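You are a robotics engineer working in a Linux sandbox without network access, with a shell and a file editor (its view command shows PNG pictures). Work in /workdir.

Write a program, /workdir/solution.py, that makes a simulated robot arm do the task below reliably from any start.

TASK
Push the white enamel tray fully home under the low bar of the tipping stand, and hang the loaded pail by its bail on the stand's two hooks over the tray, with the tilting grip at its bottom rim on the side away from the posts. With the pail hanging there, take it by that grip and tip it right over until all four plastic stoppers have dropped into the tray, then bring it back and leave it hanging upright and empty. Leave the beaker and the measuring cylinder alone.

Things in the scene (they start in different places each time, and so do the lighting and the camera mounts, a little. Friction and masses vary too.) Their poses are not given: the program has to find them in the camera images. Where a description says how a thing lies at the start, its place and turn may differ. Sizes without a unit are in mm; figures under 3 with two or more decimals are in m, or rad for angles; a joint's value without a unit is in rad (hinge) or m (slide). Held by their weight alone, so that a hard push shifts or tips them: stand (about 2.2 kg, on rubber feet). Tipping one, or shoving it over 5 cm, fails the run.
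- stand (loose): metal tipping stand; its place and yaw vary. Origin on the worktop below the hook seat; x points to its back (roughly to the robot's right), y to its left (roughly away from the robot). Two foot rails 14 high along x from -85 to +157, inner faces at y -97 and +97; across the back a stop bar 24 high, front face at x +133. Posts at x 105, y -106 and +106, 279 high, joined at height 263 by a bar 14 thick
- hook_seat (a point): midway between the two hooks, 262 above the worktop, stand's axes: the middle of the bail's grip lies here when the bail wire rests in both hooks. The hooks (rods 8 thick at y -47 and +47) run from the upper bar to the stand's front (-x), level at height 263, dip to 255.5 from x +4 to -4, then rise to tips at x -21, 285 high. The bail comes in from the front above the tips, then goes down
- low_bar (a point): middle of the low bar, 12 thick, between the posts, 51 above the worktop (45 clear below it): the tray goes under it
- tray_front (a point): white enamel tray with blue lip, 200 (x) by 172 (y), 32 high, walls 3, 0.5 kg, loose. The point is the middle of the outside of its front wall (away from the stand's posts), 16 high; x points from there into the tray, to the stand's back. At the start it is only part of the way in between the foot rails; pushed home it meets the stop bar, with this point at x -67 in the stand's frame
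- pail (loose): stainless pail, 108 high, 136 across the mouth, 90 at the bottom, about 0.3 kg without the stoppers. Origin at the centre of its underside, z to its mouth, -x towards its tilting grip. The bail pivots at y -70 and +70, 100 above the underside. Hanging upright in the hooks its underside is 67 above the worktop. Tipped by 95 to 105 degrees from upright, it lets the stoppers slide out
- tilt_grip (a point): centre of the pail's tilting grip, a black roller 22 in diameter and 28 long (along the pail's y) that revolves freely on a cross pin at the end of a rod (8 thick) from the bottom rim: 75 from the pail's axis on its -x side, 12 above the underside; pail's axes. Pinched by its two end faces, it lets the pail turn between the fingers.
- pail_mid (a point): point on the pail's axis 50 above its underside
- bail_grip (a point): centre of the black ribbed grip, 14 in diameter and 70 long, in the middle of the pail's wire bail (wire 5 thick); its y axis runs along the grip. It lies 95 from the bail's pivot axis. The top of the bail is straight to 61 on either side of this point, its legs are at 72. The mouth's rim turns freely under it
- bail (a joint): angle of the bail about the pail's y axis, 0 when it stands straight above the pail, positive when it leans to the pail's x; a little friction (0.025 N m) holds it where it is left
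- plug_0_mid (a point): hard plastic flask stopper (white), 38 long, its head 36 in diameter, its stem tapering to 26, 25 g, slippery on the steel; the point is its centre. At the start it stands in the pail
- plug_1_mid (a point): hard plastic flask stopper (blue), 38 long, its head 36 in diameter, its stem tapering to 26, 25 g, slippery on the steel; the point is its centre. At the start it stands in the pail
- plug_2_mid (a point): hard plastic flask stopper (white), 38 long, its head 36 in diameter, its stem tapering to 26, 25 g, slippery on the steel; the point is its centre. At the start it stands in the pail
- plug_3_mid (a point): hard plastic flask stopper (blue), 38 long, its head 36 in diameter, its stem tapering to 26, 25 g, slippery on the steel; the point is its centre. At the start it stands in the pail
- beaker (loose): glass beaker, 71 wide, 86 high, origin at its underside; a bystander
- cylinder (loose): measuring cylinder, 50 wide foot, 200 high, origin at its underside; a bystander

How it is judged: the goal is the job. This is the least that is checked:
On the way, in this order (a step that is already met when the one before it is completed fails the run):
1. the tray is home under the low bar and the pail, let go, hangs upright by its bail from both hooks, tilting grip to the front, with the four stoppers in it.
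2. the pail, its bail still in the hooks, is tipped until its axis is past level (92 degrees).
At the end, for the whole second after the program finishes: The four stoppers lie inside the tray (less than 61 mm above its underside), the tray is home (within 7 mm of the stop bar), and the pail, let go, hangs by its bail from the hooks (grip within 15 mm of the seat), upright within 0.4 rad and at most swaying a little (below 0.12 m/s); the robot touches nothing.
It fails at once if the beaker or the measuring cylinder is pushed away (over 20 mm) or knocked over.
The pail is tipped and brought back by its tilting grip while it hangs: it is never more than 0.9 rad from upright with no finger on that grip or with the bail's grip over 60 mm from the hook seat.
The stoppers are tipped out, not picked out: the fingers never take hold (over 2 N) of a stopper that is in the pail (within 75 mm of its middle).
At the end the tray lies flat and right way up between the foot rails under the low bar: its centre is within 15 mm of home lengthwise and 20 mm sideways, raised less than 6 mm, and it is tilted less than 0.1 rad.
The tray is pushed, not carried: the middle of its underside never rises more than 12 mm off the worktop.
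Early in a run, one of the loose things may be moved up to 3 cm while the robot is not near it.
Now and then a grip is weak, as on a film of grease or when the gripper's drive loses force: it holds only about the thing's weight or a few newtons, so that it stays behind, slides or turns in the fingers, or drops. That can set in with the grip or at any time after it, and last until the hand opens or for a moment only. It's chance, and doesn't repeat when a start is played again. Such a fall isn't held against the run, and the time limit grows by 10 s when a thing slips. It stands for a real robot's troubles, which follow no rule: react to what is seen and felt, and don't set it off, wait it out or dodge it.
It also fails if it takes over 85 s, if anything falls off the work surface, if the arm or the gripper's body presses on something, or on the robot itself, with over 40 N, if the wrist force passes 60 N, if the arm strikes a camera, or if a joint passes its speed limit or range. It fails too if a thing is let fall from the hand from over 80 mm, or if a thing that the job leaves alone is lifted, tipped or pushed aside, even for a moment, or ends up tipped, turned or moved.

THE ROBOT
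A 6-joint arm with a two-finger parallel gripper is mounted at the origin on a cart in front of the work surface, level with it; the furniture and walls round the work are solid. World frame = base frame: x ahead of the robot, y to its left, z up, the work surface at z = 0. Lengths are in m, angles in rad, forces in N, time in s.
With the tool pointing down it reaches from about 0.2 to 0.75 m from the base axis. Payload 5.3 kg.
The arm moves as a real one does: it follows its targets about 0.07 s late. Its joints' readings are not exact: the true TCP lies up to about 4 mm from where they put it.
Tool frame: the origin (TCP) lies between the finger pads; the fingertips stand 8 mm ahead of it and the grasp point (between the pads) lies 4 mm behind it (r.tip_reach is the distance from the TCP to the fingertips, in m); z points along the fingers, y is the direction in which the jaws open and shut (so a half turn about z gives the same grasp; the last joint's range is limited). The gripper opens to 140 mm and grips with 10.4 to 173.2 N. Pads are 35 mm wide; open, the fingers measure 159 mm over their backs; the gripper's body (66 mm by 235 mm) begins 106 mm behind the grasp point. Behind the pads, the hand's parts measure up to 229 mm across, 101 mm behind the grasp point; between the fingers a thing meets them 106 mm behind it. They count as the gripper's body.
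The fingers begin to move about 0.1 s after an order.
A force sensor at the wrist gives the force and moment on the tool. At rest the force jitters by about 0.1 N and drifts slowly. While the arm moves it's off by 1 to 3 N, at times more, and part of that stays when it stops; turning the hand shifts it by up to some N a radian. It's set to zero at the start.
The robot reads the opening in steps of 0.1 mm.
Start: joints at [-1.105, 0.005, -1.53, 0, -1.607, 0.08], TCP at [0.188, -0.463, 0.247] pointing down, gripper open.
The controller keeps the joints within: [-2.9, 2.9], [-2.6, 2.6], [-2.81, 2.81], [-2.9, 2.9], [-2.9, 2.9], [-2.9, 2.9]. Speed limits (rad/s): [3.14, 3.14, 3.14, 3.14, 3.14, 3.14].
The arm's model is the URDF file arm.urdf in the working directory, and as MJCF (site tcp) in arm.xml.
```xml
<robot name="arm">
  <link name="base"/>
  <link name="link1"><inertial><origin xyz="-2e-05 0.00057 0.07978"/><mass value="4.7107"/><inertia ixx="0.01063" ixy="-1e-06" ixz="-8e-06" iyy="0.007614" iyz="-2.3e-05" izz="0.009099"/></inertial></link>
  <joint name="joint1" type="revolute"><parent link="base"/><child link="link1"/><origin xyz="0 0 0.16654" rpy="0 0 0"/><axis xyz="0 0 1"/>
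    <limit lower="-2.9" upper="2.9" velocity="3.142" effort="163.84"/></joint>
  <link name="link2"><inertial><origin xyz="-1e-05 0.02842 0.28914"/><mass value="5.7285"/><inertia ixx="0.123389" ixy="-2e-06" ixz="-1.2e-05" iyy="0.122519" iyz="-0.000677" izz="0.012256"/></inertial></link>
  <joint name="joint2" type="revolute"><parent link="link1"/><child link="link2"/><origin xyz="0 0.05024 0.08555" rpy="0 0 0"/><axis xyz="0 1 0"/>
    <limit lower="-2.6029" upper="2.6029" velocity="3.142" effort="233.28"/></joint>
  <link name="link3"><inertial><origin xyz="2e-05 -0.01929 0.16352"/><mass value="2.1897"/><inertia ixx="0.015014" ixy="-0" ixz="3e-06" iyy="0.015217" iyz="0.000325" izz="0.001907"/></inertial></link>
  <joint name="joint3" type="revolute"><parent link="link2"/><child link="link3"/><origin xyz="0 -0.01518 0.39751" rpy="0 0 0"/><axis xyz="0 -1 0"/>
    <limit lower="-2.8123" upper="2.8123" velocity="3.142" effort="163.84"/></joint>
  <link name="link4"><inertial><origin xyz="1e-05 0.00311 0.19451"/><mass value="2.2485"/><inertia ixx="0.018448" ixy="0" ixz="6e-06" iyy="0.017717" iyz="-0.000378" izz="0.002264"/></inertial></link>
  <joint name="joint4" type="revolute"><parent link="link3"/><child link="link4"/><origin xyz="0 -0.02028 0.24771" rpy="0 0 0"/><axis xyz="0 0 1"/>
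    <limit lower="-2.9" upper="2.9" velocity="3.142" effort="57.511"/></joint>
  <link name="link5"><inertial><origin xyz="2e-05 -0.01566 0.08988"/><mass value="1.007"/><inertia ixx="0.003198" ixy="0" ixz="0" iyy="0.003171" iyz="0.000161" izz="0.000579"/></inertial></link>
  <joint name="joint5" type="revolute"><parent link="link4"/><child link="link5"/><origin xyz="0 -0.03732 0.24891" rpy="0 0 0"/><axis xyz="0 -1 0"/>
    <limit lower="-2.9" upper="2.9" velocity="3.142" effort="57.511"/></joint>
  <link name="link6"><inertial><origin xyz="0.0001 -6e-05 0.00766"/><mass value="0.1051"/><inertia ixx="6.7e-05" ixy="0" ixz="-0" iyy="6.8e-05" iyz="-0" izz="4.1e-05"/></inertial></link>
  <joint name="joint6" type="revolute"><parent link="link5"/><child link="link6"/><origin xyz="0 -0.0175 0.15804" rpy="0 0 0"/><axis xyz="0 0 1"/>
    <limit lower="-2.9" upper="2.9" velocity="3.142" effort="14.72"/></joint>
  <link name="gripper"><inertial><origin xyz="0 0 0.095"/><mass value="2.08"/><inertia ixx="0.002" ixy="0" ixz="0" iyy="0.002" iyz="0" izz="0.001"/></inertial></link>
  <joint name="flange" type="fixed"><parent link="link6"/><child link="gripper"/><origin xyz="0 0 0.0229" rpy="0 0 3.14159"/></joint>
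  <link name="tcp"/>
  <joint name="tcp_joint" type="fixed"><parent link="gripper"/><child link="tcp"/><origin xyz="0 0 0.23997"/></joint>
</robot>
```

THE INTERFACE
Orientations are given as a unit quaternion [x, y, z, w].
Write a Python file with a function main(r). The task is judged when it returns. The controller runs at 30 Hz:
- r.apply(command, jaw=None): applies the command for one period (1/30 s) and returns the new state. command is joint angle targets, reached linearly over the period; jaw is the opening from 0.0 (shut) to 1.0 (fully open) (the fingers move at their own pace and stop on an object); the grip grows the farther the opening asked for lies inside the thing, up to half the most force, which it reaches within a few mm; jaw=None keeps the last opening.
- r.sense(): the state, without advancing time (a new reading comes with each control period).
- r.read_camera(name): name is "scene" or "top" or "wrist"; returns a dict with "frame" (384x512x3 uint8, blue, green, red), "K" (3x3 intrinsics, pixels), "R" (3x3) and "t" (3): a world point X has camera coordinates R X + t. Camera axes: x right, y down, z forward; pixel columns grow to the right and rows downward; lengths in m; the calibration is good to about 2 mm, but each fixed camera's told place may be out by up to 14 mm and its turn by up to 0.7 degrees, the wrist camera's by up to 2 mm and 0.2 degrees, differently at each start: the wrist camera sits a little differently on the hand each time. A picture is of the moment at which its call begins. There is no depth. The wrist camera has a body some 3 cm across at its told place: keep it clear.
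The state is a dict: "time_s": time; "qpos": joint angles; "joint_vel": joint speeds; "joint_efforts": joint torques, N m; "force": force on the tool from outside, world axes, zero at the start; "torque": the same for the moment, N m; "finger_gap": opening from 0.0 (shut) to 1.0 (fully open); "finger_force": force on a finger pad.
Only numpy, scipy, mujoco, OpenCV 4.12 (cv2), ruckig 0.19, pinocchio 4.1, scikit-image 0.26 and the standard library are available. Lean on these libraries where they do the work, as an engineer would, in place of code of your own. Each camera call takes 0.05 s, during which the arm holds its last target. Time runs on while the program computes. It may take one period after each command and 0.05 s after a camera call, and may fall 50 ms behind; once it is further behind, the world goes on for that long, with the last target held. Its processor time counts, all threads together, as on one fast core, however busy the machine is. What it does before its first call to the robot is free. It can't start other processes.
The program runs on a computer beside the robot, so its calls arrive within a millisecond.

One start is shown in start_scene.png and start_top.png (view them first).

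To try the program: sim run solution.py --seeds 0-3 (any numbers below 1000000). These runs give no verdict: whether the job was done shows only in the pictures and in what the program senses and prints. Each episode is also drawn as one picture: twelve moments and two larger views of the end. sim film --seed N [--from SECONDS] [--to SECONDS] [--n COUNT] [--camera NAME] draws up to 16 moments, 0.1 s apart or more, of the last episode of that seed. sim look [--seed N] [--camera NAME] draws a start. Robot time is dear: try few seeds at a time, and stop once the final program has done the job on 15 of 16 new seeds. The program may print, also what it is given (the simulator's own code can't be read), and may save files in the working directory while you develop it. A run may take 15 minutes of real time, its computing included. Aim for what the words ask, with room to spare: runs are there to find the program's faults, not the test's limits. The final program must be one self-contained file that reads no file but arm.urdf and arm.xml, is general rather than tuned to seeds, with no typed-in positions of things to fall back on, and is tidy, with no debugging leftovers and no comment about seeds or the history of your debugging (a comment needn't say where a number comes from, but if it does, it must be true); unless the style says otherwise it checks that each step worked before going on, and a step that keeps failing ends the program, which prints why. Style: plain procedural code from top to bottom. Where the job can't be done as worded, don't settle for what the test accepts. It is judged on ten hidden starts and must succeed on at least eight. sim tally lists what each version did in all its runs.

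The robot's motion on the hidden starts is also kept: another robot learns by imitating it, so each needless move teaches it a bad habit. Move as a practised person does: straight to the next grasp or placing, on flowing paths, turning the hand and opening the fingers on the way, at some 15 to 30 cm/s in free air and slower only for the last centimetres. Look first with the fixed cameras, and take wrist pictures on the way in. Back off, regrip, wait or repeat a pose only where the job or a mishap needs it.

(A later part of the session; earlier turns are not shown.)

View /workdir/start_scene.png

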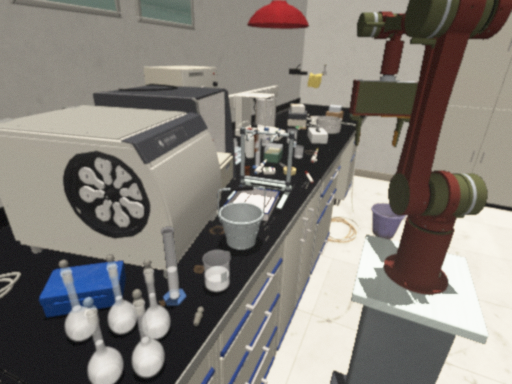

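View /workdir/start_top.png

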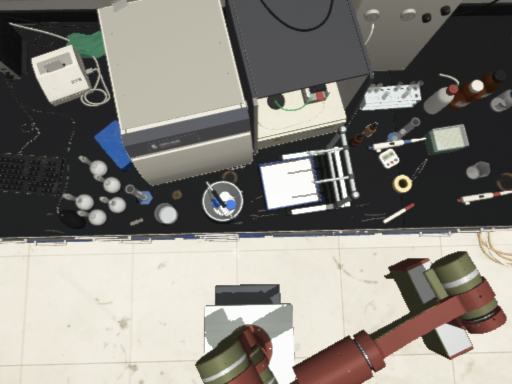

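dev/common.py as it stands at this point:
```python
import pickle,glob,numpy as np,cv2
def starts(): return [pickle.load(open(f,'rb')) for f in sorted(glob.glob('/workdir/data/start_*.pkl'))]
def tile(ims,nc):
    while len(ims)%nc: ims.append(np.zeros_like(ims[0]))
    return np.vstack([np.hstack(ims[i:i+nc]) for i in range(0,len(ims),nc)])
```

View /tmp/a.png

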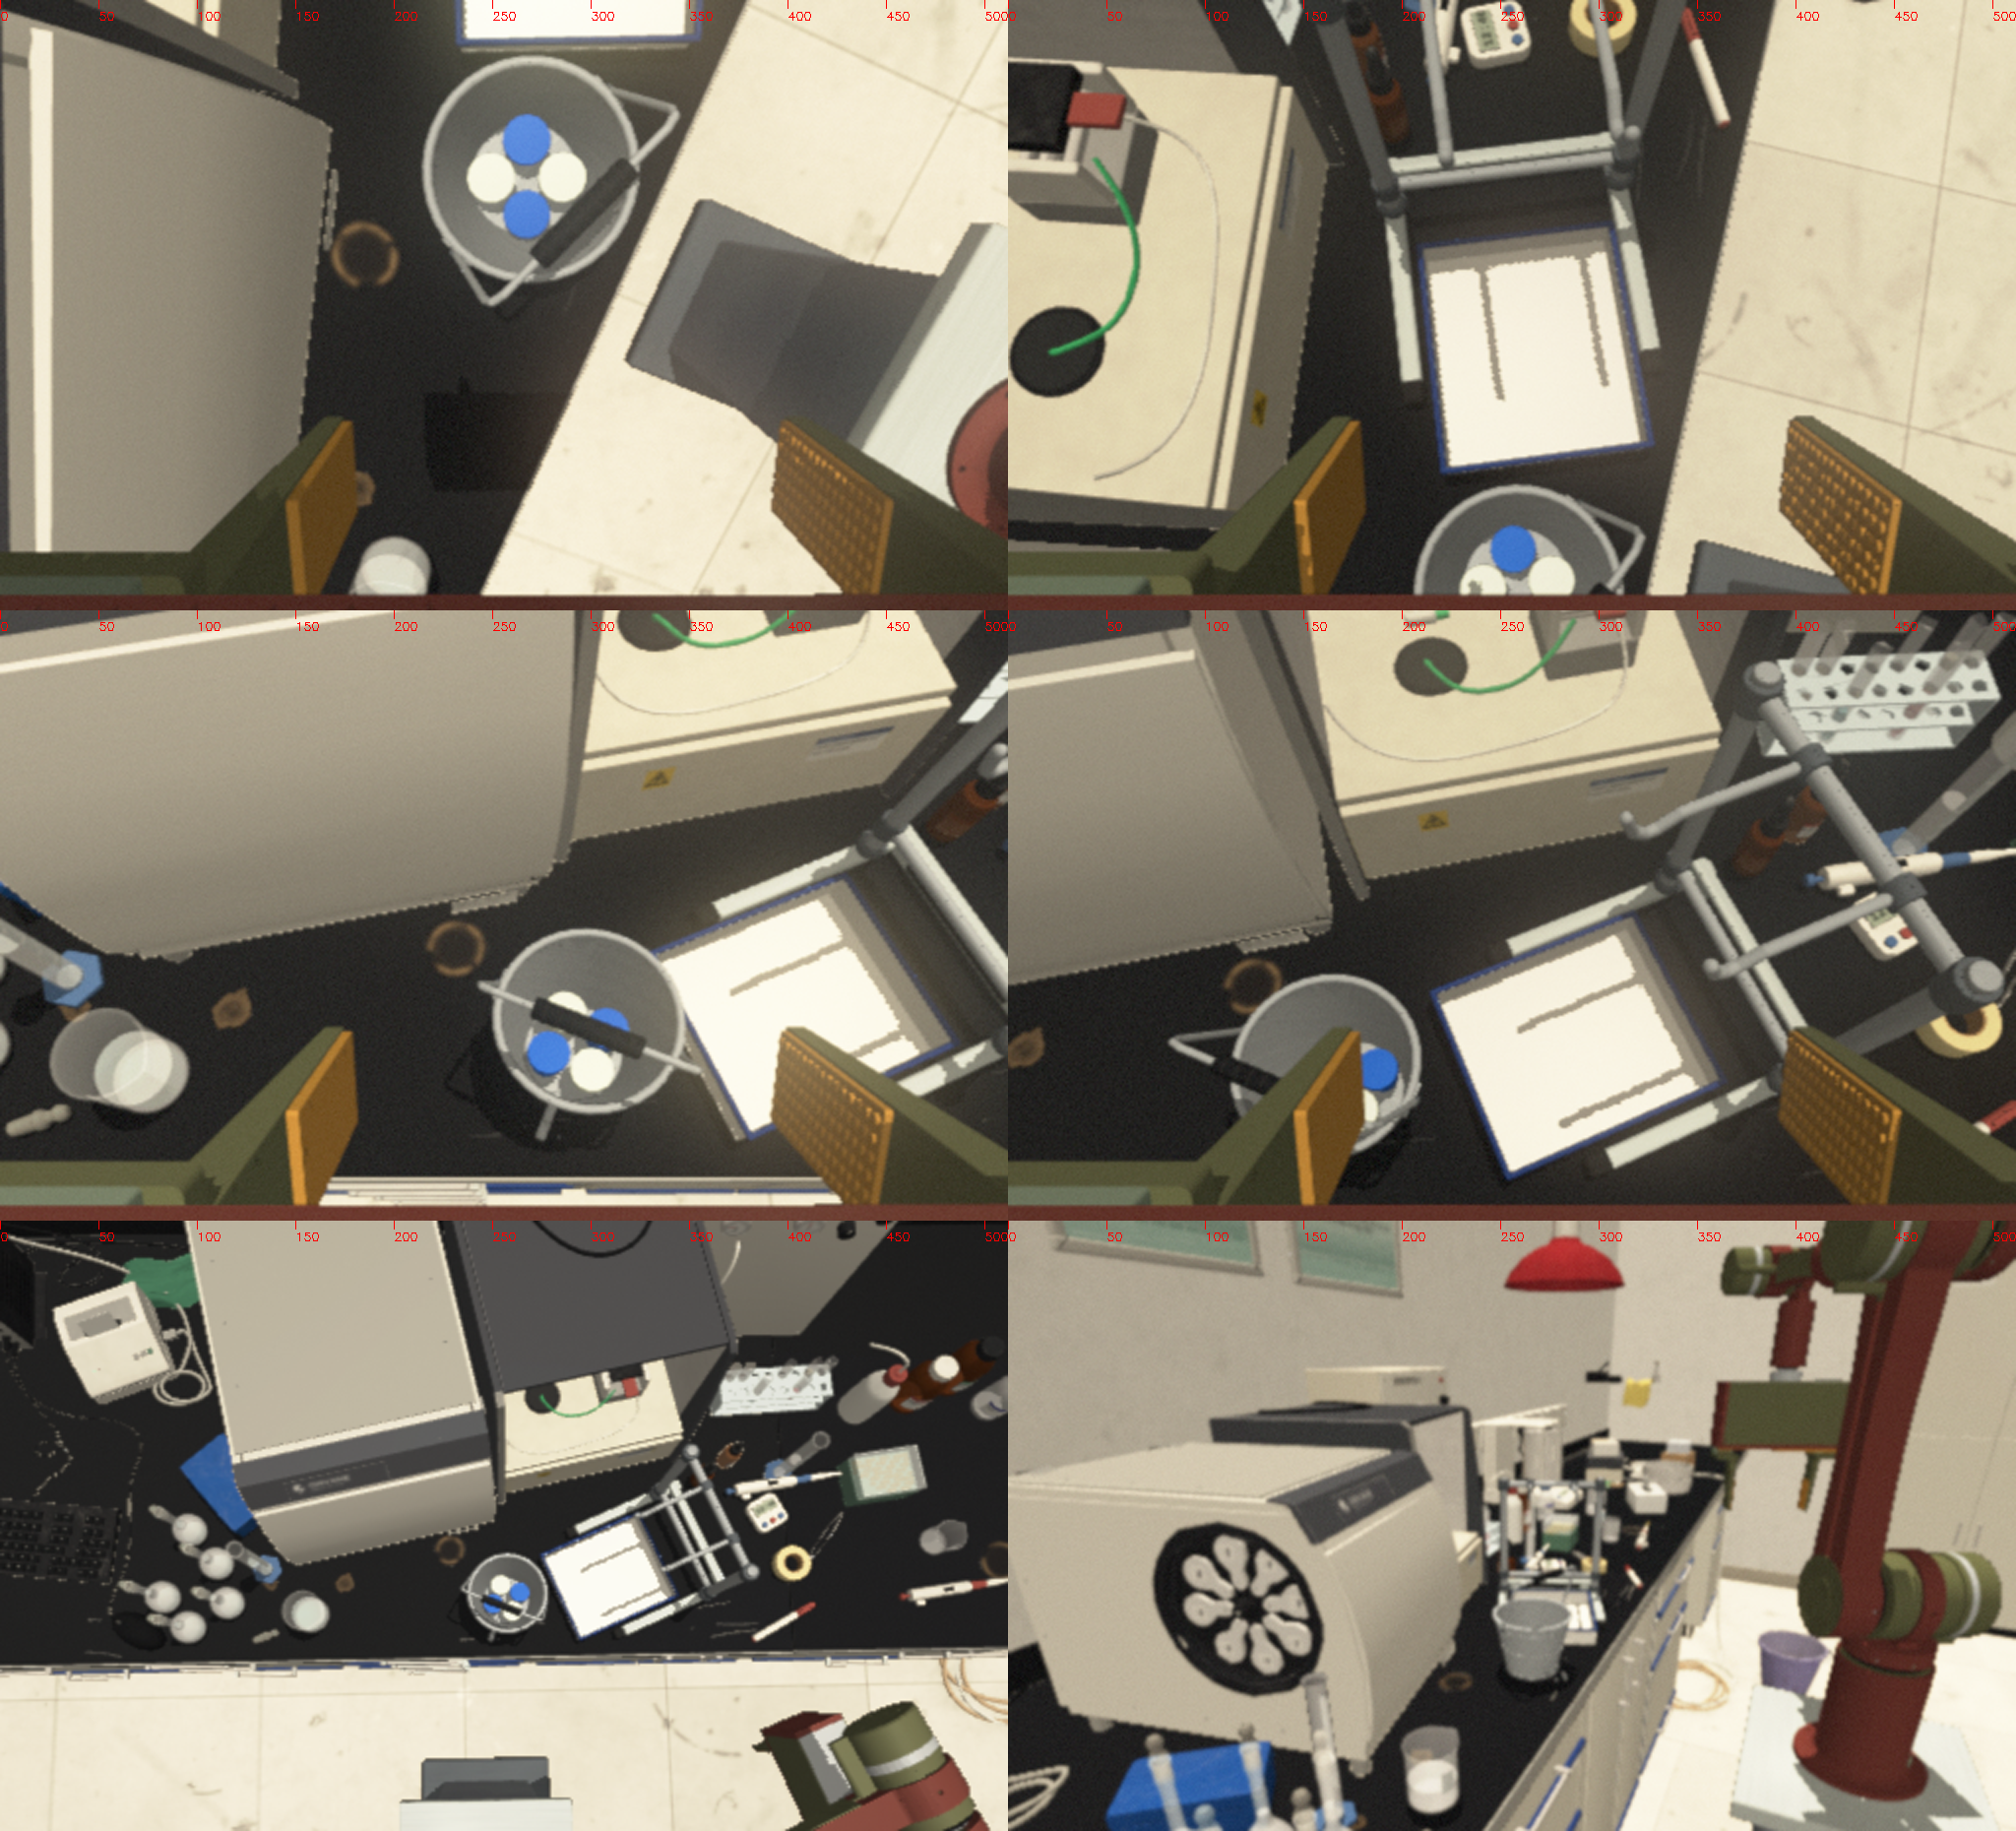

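```bash
cd /workdir/dev; cat > tri.py <<'E'
from common import *
np.set_printoptions(precision=3,suppress=True)
o=pickle.load(open(sorted(glob.glob('../data/survey_*'))[0],'rb'))
W=o['w'];C=[W[5],W[9],W[10],W[11],o['top'],o['scene']]
def ray(x,y):
    x*=2048/2016;y*=2048/2016
    c=C[int(y//620)*2+int(x//1024)];u=(x%1024)/2-.25;v=(y%620)/2-.25
    d=c['R'].T@np.linalg.solve(c['K'],[u,v,1]);return -c['R'].T@c['t'],d/np.linalg.norm(d)
def tri(n,*p):
    A=np.zeros((3,3));b=np.zeros(3)
    for q in p:
        o_,d=ray(*q);P=np.eye(3)-np.outer(d,d);A+=P;b+=P@o_
    X=np.linalg.solve(A,b);print(n,X,[round(np.linalg.norm(np.cross(X-ray(*q)[0],ray(*q)[1])),3) for q in p])
tri('strip right',(40,32),(1193,656))
tri('bottom right',(330,128),(1332,918))
tri('m2 top right',(1290,88),(950,700),(1719,742))
tri('m2 top left',(1226,508),(582,768),(1340,815))
tri('panel foot',(297,88),(563,860),(1365,895))
tri('strip left',(243,1500),(1327,1568))
tri('strip right',(490,1437),(1430,1490))
tri('top left',(233,1460),(1290,1497))
tri('top right',(478,1405),(1408,1447))
tri('bottom left',(298,1565),(1370,1757),(110,953))
tri('panel top',(500,1393),(1468,1412))
tri('cyl top',(228,1552),(1315,1678))
tri('hook tip',(1628,818),(1437,135))
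tri('lamp',(1565,1280),(1565,1280.1))
E
python3 tri.py
```

```text
strip right [ 0.691 -0.011  0.32 ] [np.float64(0.002), np.float64(0.002)]
bottom right [ 0.665 -0.019  0.05 ] [np.float64(0.001), np.float64(0.001)]
m2 top right [ 0.792 -0.358  0.126] [np.float64(0.001), np.float64(0.001), np.float64(0.002)]
m2 top left [ 0.72  -0.042  0.13 ] [np.float64(0.002), np.float64(0.001), np.float64(0.002)]
panel foot [ 0.708 -0.038  0.008] [np.float64(0.001), np.float64(0.002), np.float64(0.002)]
strip left [0.618 0.363 0.309] [np.float64(0.017), np.float64(0.017)]
strip right [ 0.714 -0.007  0.309] [np.float64(0.011), np.float64(0.011)]
top left [0.66  0.356 0.383] [np.float64(0.014), np.float64(0.014)]
top right [0.739 0.01  0.382] [np.float64(0.009), np.float64(0.009)]
bottom left [0.581 0.352 0.053] [np.float64(0.006), np.float64(0.004), np.float64(0.009)]
panel top [ 0.692 -0.037  0.447] [np.float64(0.048), np.float64(0.048)]
cyl top [0.571 0.428 0.211] [np.float64(0.001), np.float64(0.001)]
hook tip [ 0.617 -0.245  0.287] [np.float64(0.006), np.float64(0.006)]
lamp [0.152 0.82  0.528] [np.float64(0.0), np.float64(0.0)]
```

```bash
cd /workdir; cat > dev/vis.py <<'E'
import itertools
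from types import SimpleNamespace

import cv2
import numpy as np
from scipy.optimize import least_squares
from scipy.spatial.transform import Rotation

cv2.setNumThreads(1)

BAIL = 0.095
PIVOT_Z = 0.100
RIM_R, RIM_Z, BASE_R = 0.068, 0.108, 0.045
ROLLER = np.array([-0.075, 0.0, 0.012 - PIVOT_Z])
TRAY_L, TRAY_W, TRAY_H = 0.200, 0.172, 0.032

LIGHT, DARK, EITHER = 1, -1, 0


def rod(corners, radius, shade, step):
    """Cut a polyline (mm) into short pieces: rows of start, end, radius (m) and shade."""
    rows = []
    for a, b in itertools.pairwise(np.array(corners, float)):
        cuts = np.linspace(a, b, max(1, round(np.linalg.norm(b - a) / step)) + 1)
        rows += [[*p / 1000, *q / 1000, radius / 1000, shade] for p, q in itertools.pairwise(cuts)]
    return np.array(rows)


def mirrored(rods):
    return np.vstack([rods, rods * [1, -1, 1, 1, -1, 1, 1, 1]])


STAND_RODS = mirrored(np.vstack([
    rod([(-60, 106, 14), (85, 106, 14)], 9, LIGHT, 20),
    rod([(105, 0, 51), (105, 90, 51)], 6, LIGHT, 15),
    rod([(105, 0, 263), (105, 36, 263)], 7, EITHER, 9),
    rod([(105, 58, 263), (105, 90, 263)], 7, EITHER, 9),
    rod([(92, 47, 263), (20, 47, 263)], 4, EITHER, 9),
    rod([(-9, 47, 263), (-20, 47, 283)], 4, EITHER, 8)]))
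TRAY_RODS = mirrored(rod([(1.5, 0, 32), (1.5, 84.5, 32), (198.5, 84.5, 32), (198.5, 0, 32)], 2, LIGHT, 14))
RIM_RODS = rod([(68 * np.cos(a), 68 * np.sin(a), 8) for a in np.linspace(0, 2 * np.pi, 41)], 2.2, LIGHT, 20)
BAIL_RODS = mirrored(np.vstack([
    rod([(0, 0, 95), (0, 33, 95)], 7, DARK, 5),
    rod([(0, 37, 95), (0, 61, 95)], 2.5, EITHER, 5),
    rod([(0, 72, 80), (0, 72, 20)], 2.5, EITHER, 12)]))
STEM_RODS = rod([(-52, 0, -90), (-76, 0, -88)], 4, LIGHT, 4)


def place(rods, origin, yaw, pitch=0.0):
    """Rods in the world for a batch of poses: shape (poses, rods, 8)."""
    yaw, pitch = np.broadcast_arrays(yaw, pitch)
    turn = Rotation.from_euler("ZY", np.c_[yaw, pitch]).as_matrix().transpose(0, 2, 1)
    placed = np.empty((len(turn), len(rods), 8), np.float32)
    placed[..., 0:3] = rods[:, 0:3] @ turn + origin[:, None]
    placed[..., 3:6] = rods[:, 3:6] @ turn + origin[:, None]
    placed[..., 6:] = rods[:, 6:]
    return placed


def stand_rods(p):
    return place(STAND_RODS, p[:, :3], p[:, 3])


def tray_rods(p):
    return place(TRAY_RODS, p[:, :3], p[:, 3])


def rim_rods(p):
    return place(RIM_RODS, p[:, :3], p[:, 3], p[:, 5])


def bail_rods(p):
    return place(BAIL_RODS, p[:, :3], p[:, 3], p[:, 4])


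def pail_rods(p):
    return np.concatenate([rim_rods(p), bail_rods(p)], axis=1)


def prepare(cam):
    bgr = cv2.GaussianBlur(cam["frame"].astype(np.float32), (0, 0), 0.6)
    blue, green, red = cv2.split(cv2.log(bgr + 40))
    return SimpleNamespace(K=cam["K"], R=cam["R"], t=cam["t"], eye=-cam["R"].T @ cam["t"], frame=cam['frame'],
                           grey=(blue + green + red) / 3, blue=blue - red)


def project(view, points):
    p = points @ (view.K @ view.R).T.astype(np.float32) + (view.K @ view.t).astype(np.float32)
    depth = np.maximum(p[..., 2:], 0.01)
    return p[..., :2] / depth, depth


def sample(image, pixels):
    flat = pixels.reshape(-1, pixels.shape[-2], 2).astype(np.float32)
    values = cv2.remap(image, flat, None, cv2.INTER_LINEAR, borderMode=cv2.BORDER_CONSTANT, borderValue=np.nan)
    return values.reshape(pixels.shape[:-1])


def outline(view, rods):
    """Pixel centre, unit normal and half width of each rod."""
    (a, depth), (b, _) = project(view, rods[..., 0:3]), project(view, rods[..., 3:6])
    normal = (b - a)[..., ::-1] * np.float32([1, -1])
    normal /= np.hypot(normal[..., :1], normal[..., 1:]) + 1e-6
    return (a + b) / 2, normal, rods[..., 6:7] * np.float32(view.K[0, 0]) / depth


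def stands_out(left, right, shade):
    light, dark = np.minimum(left, right), np.minimum(-left, -right)
    return np.where(shade > 0, light, np.where(shade < 0, dark, np.maximum(light, dark)))


def contrast(view, image, rods):
    """How clearly (0 to 1) each rod shows against both its sides; NaN where it is out of sight."""
    centre, normal, half = outline(view, rods)
    side = normal * (half + 2)
    middle = sample(image, centre)
    step = stands_out(middle - sample(image, centre + side), middle - sample(image, centre - side), rods[..., 7])
    return np.clip(step / 0.15, 0, 1)


def search(view, image, model, pose, steps):
    """The best of the poses on a grid round a pose; steps maps a coordinate to (reach, spacing)."""
    axes = [np.arange(-reach, reach + 1e-9, spacing) for reach, spacing in steps.values()]
    poses = np.tile(pose, (np.prod([len(a) for a in axes]), 1))
    poses[:, list(steps)] += np.stack(np.meshgrid(*axes), -1).reshape(-1, len(axes))
    return poses[np.argmax(np.nansum(contrast(view, image, model(poses)), axis=1))]


def refine(view, image, model, pose, spread):
    """Slide the rods on to their edges in the picture. Returns the pose and the share of it that shows."""
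    spread = np.array(spread)
    free = np.flatnonzero(spread)
    nudges = np.vstack([np.zeros(len(pose)), 1e-3 * np.eye(len(pose))[free]])
    start, pose = pose, pose.copy()
    for reach in (5, 3, 2, 2):
        rods = model(pose + nudges)
        centres, normals, halves = outline(view, rods)
        centre, normal, half = centres[0], normals[0], np.maximum(halves[0], 1.0)
        shifts = np.arange(-reach, reach + 0.1, 0.25)

        def at(offset):
            return sample(image, centre[:, None] + normal[:, None] * (shifts + offset)[..., None])

        left, right = at(0.8 - half) - at(-0.8 - half), at(half - 0.8) - at(half + 0.8)
        edges = np.sqrt(np.abs(left * right)) * (stands_out(left, right, rods[0, :, 7:]) > 0.02)
        edges = np.nan_to_num(edges)
        seen = edges.max(axis=1) > 0.05
        miss = shifts[edges.argmax(axis=1)][seen]
        slope = ((centres[1:] - centre) * normal).sum(axis=2).T[seen] / 1e-3 * spread[free]
        drift = (pose - start)[free] / spread[free]
        jacobian = np.vstack([slope, np.eye(len(free))])
        target = np.r_[miss, -drift]
        step = least_squares(lambda x: jacobian @ x - target, np.zeros(len(free)), jac=lambda x: jacobian.copy(),
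                             loss="cauchy", f_scale=reach / 3, xtol=1e-2, ftol=1e-3).x
        pose[free] += step * spread[free]
    shown = contrast(view, image, model(pose[None]))[0]
    return pose, np.nansum(shown) / max(np.isfinite(shown).sum(), len(shown) / 2)


def scan(view, image, rods, height, yaws):
    """Look over the arm's whole reach for a flat outline at a known height. Returns x, y and yaw."""
    cell = 0.003
    xs, ys = np.arange(0.1, 0.9, cell), np.arange(-0.75, 0.75, cell)
    grid = np.stack(np.broadcast_arrays(xs[None, :], ys[:, None], height), -1)
    plan = np.nan_to_num(sample(image, project(view, grid)[0]))
    ridges = np.clip(cv2.morphologyEx(plan, cv2.MORPH_TOPHAT, np.ones((5, 5))), 0, 0.25)
    ridges = cv2.GaussianBlur(ridges, (0, 0), 1.0) - cv2.GaussianBlur(ridges, (0, 0), 4.0)
    pad = 80
    ridges = np.pad(ridges, pad)
    best = (-np.inf,)
    for yaw, placed in zip(yaws, place(rods, np.zeros((len(yaws), 3)), yaws)):
        cells = np.round((placed[:, :2] + placed[:, 3:5]) / 2 / cell).astype(int) + pad
        score = sum(ridges[j:j + len(ys), i:i + len(xs)] for i, j in cells)
        j, i = np.unravel_index(score.argmax(), score.shape)
        best = max(best, (score[j, i], xs[i], ys[j], yaw))
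    return best[1:]


def along(pose, x, y=0.0, z=0.0):
    c, s = np.cos(pose[3]), np.sin(pose[3])
    return pose[:3] + [c * x - s * y, s * x + c * y, z]


def find_stand_and_tray(top):
    x, y, yaw = scan(top, top.blue, TRAY_RODS, TRAY_H, np.radians(np.arange(-180, 0, 5)))
    tray, tray_shown = refine(top, top.blue, tray_rods, np.array([x, y, 0, yaw]), [0.01, 0.01, 0, 0.05])
    stand = np.r_[along(tray, 0.14), tray[3]]
    stand = search(top, top.grey, stand_rods, stand, {0: (0.05, 0.005), 1: (0.08, 0.005), 3: (0.12, 0.04)})
    stand, stand_shown = refine(top, top.grey, stand_rods, stand, [0.01, 0.01, 0, 0.05])
    return stand, tray, stand_shown, tray_shown


def find_pail(top):
    x, y, _ = scan(top, top.grey, RIM_RODS, RIM_Z, [0.0])
    pail, _ = refine(top, top.grey, rim_rods, np.array([x, y, PIVOT_Z, 0, 0, 0]), [0.01, 0.01, 0, 0, 0, 0])
    pail = search(top, top.grey, bail_rods, pail, {3: (np.pi / 2, 0.06), 4: (0.7, 0.035)})
    return refine(top, top.grey, pail_rods, pail, [0.005, 0.005, 0, 0.1, 0.1, 0])
E
cat >> dev/common.py <<'E'
def draw(V,view,rodsets,centre,half,scale):
    uv=V.project(view,np.array(centre,float))[0];x0,y0=int(uv[0]-half[0]),int(uv[1]-half[1])
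    A=np.array([[scale,0,-x0*scale],[0,scale,-y0*scale]],float)
    im=cv2.warpAffine(view.frame,A,(int(2*half[0]*scale),int(2*half[1]*scale)),flags=cv2.INTER_CUBIC)
    for rods in rodsets:
        c,n,h=V.outline(view,rods)
        for p in np.vstack([c+n*h,c-n*h]):
            q=(p-[x0,y0])*scale
            if abs(q).max()<5000: cv2.circle(im,(int(round(q[0])),int(round(q[1]))),1,(0,0,255),-1)
    return im
E
cd dev; cat > t1.py <<'E'
from common import *
import vis as V,time
np.set_printoptions(precision=3,suppress=True,linewidth=200)
ims=[]
for s in starts():
    t=time.process_time();top=V.prepare(s['top'])
    st,tr,a,b=V.find_stand_and_tray(top);t1=time.process_time();p,c=V.find_pail(top);t2=time.process_time()
    d=tr[:2]-st[:2];c_,s_=np.cos(st[3]),np.sin(st[3])
    print(st,np.array([d@[c_,s_],d@[-s_,c_],tr[3]-st[3]]),p,np.array([a,b,c,t1-t,t2-t1]))
    ims.append(draw(V,top,[V.stand_rods(st[None])[0],V.tray_rods(tr[None])[0],V.pail_rods(p[None])[0]],[.56,-.14,0],(100,55),3.3))
cv2.imwrite('/tmp/a.png',tile(ims,3))
E
python3 t1.py
```

View /tmp/a.png

```text
[ 0.57  -0.264  0.    -1.165] [-0.15  -0.004  0.011] [ 0.51  -0.028  0.1   -0.393 -0.361  0.   ] [0.977 0.633 0.764 0.259 0.037]
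[ 0.604 -0.252  0.    -1.453] [-0.132  0.005 -0.021] [ 0.508  0.12   0.1   -1.164 -0.003  0.   ] [0.953 0.56  0.825 0.216 0.068]
[ 0.574 -0.273  0.    -1.267] [-0.159  0.004 -0.034] [ 0.494  0.137  0.1    1.217 -0.156  0.   ] [0.868 0.498 0.866 0.175 0.059]
[ 0.582 -0.275  0.    -1.429] [-0.14   0.008 -0.06 ] [ 0.485  0.118  0.1    1.464 -0.029  0.   ] [0.915 0.526 0.827 0.188 0.034]
[ 0.582 -0.302  0.    -1.434] [-0.136 -0.    -0.024] [ 0.492  0.087  0.1   -0.341  0.012  0.   ] [0.896 0.996 0.85  0.137 0.029]
[ 0.554 -0.26   0.    -1.363] [-0.132  0.002 -0.025] [ 0.451  0.133  0.1   -0.89   0.397  0.   ] [0.91  0.864 0.791 0.138 0.036]
[ 0.591 -0.237  0.    -1.331] [-0.127  0.    -0.001] [ 0.527 -0.002  0.1   -1.325  0.374  0.   ] [0.915 0.668 0.915 0.161 0.039]
[ 0.583 -0.256  0.    -1.38 ] [-0.15   0.005 -0.009] [0.501 0.114 0.1   0.488 0.097 0.   ] [0.841 0.636 0.815 0.161 0.032]
[ 0.589 -0.241  0.    -1.213] [-0.132 -0.002 -0.013] [ 0.459  0.092  0.1   -1.557 -0.028  0.   ] [0.919 0.565 0.782 0.157 0.028]
[ 0.589 -0.282  0.    -1.432] [-0.129  0.006 -0.042] [ 0.51   0.076  0.1    0.678 -0.237  0.   ] [0.932 0.71  0.842 0.144 0.03 ]
[ 0.595 -0.321  0.    -1.412] [-0.142 -0.007  0.02 ] [ 0.507  0.115  0.1   -0.727 -0.289  0.   ] [0.857 0.871 0.749 0.148 0.031]
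[ 0.602 -0.237  0.    -1.433] [-0.155  0.007 -0.034] [0.48  0.117 0.1   1.274 0.138 0.   ] [0.828 0.69  0.744 0.151 0.03 ]
```

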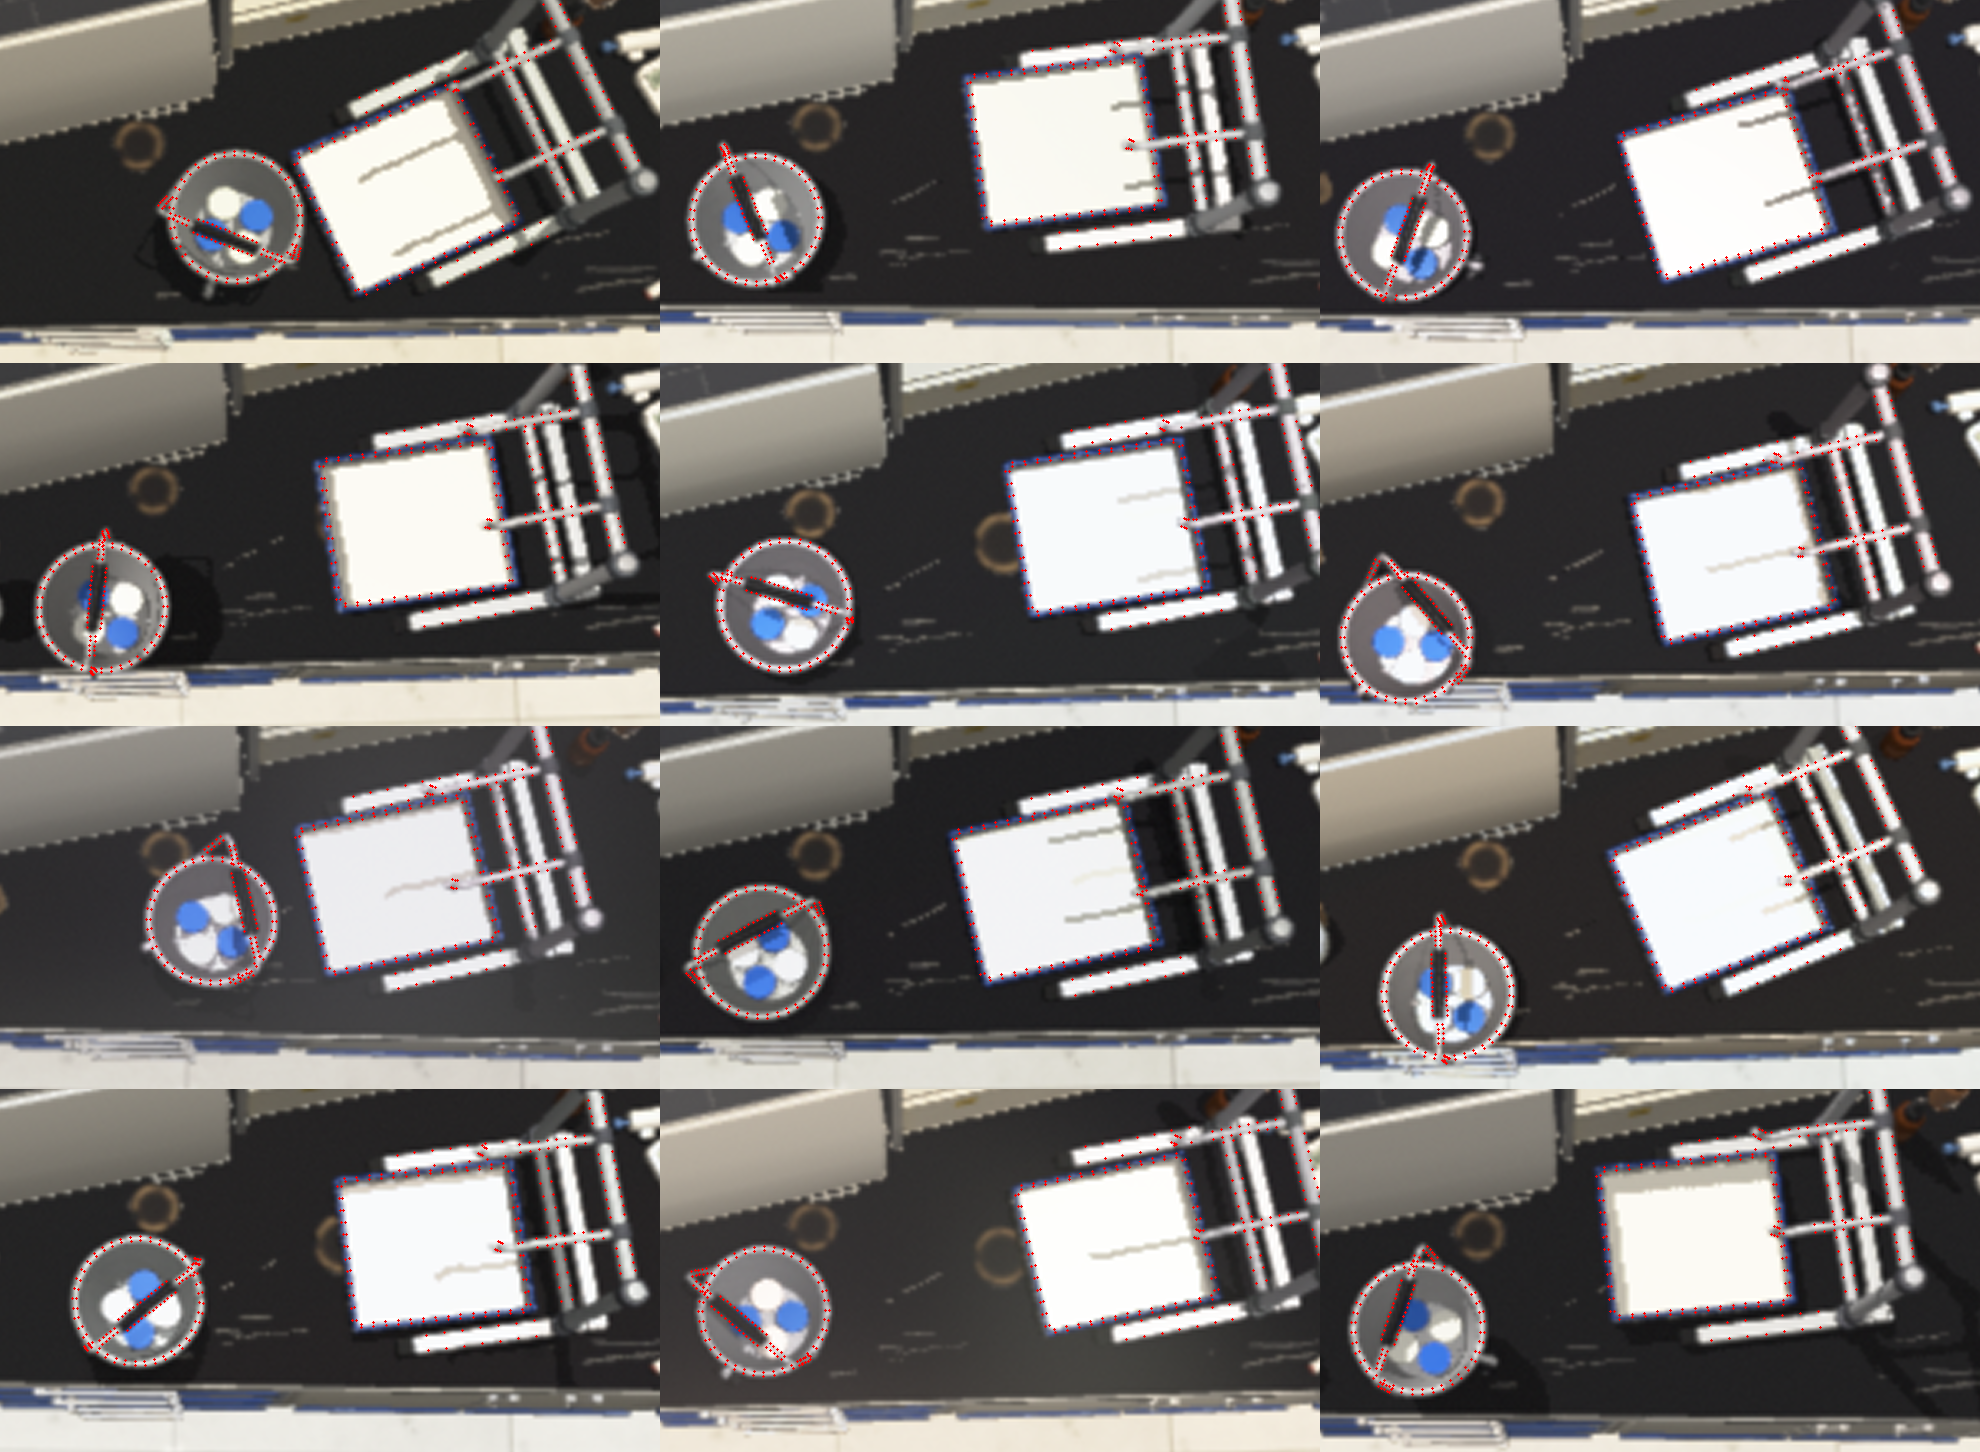

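```bash
cd /workdir/dev; cat > t2.py <<'E'
from common import *
import vis as V,time
np.set_printoptions(precision=4,suppress=True,linewidth=200)
o=pickle.load(open(sorted(glob.glob('../data/survey_*'))[0],'rb'))
top=V.prepare(o['top']);st,tr,a,b=V.find_stand_and_tray(top);p,c=V.find_pail(top);print(st,tr,p)
ims=[]
for i,c in enumerate(o['w']):
    v=V.prepare(c);v.grey[300:]=np.nan;v.blue[300:]=np.nan
    t=time.process_time()
    G={0:(.048,.004),1:(.048,.004)}
    s2,a=V.refine(v,v.grey,V.stand_rods,V.search(v,v.grey,V.stand_rods,st,G),[.01,.01,.003,.05]);t1=time.process_time()
    t2,b=V.refine(v,v.blue,V.tray_rods,V.search(v,v.blue,V.tray_rods,tr,G),[.01,.01,.003,.05])
    p2,d=V.refine(v,v.grey,V.pail_rods,V.search(v,v.grey,V.pail_rods,p,G),[.01,.01,.003,.1,.1,0])
    print(i,s2,round(a,2),t2,round(b,2),p2,round(d,2),round(t1-t,3))
    if i in(1,4,5,8,9,11):
        ims.append(draw(V,v,[V.stand_rods(s2[None])[0],V.tray_rods(t2[None])[0],V.pail_rods(p2[None])[0]],[.56,-.17,.1] if i not in(4,5) else [.52,-.05,.1],(165,110),3))
cv2.imwrite('/tmp/a.png',tile(ims,2))
E
python3 t2.py
```

View /tmp/a.png

```text
[ 0.5698 -0.2642  0.     -1.1678] [ 0.5072 -0.1278  0.     -1.1566] [ 0.51   -0.0279  0.1    -0.3925 -0.3607  0.    ]
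0 [ 0.5961 -0.309   0.0001 -1.1681] 0.33 [ 0.5185 -0.1484  0.0124 -1.17  ] 1.0 [ 0.51   -0.0759  0.1    -0.3925 -0.3607  0.    ] 0.0 0.01
1 [ 0.5823 -0.2792  0.0013 -1.1572] 0.84 [ 0.5199 -0.1461  0.0146 -1.172 ] 0.84 [ 0.5231 -0.0386  0.0999 -0.3071 -0.347   0.    ] 0.39 0.011
2 [ 0.5821 -0.2779  0.0013 -1.1698] 0.62 [ 0.5205 -0.1445  0.0131 -1.1714] 0.98 [ 0.5226 -0.0397  0.1005 -0.4096 -0.1102  0.    ] 0.39 0.012
3 [ 0.5235 -0.2155 -0.0089 -1.1618] 0.32 [ 0.5211 -0.1431  0.0129 -1.1698] 1.0 [ 0.5216 -0.0412  0.1014 -0.3944 -0.3066  0.    ] 0.46 0.013
4 [ 0.5724 -0.2568 -0.0004 -1.1716] 0.12 [ 0.5217 -0.1416  0.0116 -1.1675] 1.0 [ 0.5217 -0.0412  0.1004 -0.3912 -0.3724  0.    ] 0.8 0.011
5 [ 0.5246 -0.2167  0.     -1.1663] 0.01 [ 0.5225 -0.1401  0.0107 -1.1678] 0.6 [ 0.5213 -0.0422  0.1003 -0.3877 -0.3715  0.    ] 0.96 0.011
6 [ 0.5603 -0.2369  0.0003 -1.1698] 0.09 [ 0.5198 -0.1373  0.0107 -1.1698] 0.77 [ 0.5176 -0.0428  0.0996 -0.3814 -0.366   0.    ] 0.62 0.011
7 [ 0.5774 -0.2803  0.0003 -1.163 ] 0.88 [ 0.5186 -0.1404  0.012  -1.1678] 0.99 [ 0.5165 -0.0419  0.1003 -0.39   -0.3697  0.    ] 0.82 0.011
8 [ 0.5778 -0.2792  0.0034 -1.1711] 0.85 [ 0.5202 -0.1433  0.0125 -1.1675] 0.98 [ 0.5164 -0.0414  0.101  -0.3902 -0.3727  0.    ] 0.8 0.013
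9 [ 0.5808 -0.28   -0.0001 -1.166 ] 0.74 [ 0.5222 -0.1417  0.0108 -1.1714] 1.0 [ 0.5213 -0.0431  0.0996 -0.3728 -0.3847  0.    ] 0.72 0.013
10 [ 0.583  -0.29   -0.0029 -1.1689] 0.66 [ 0.5162 -0.139   0.0105 -1.1701] 0.78 [ 0.5185 -0.0423  0.0985 -0.3951 -0.3678  0.    ] 0.84 0.013
11 [ 0.5791 -0.2788  0.0027 -1.1564] 0.89 [ 0.5171 -0.1417  0.0137 -1.1677] 0.99 [ 0.5188 -0.0412  0.1007 -0.3938 -0.3696  0.    ] 0.61 0.012
```

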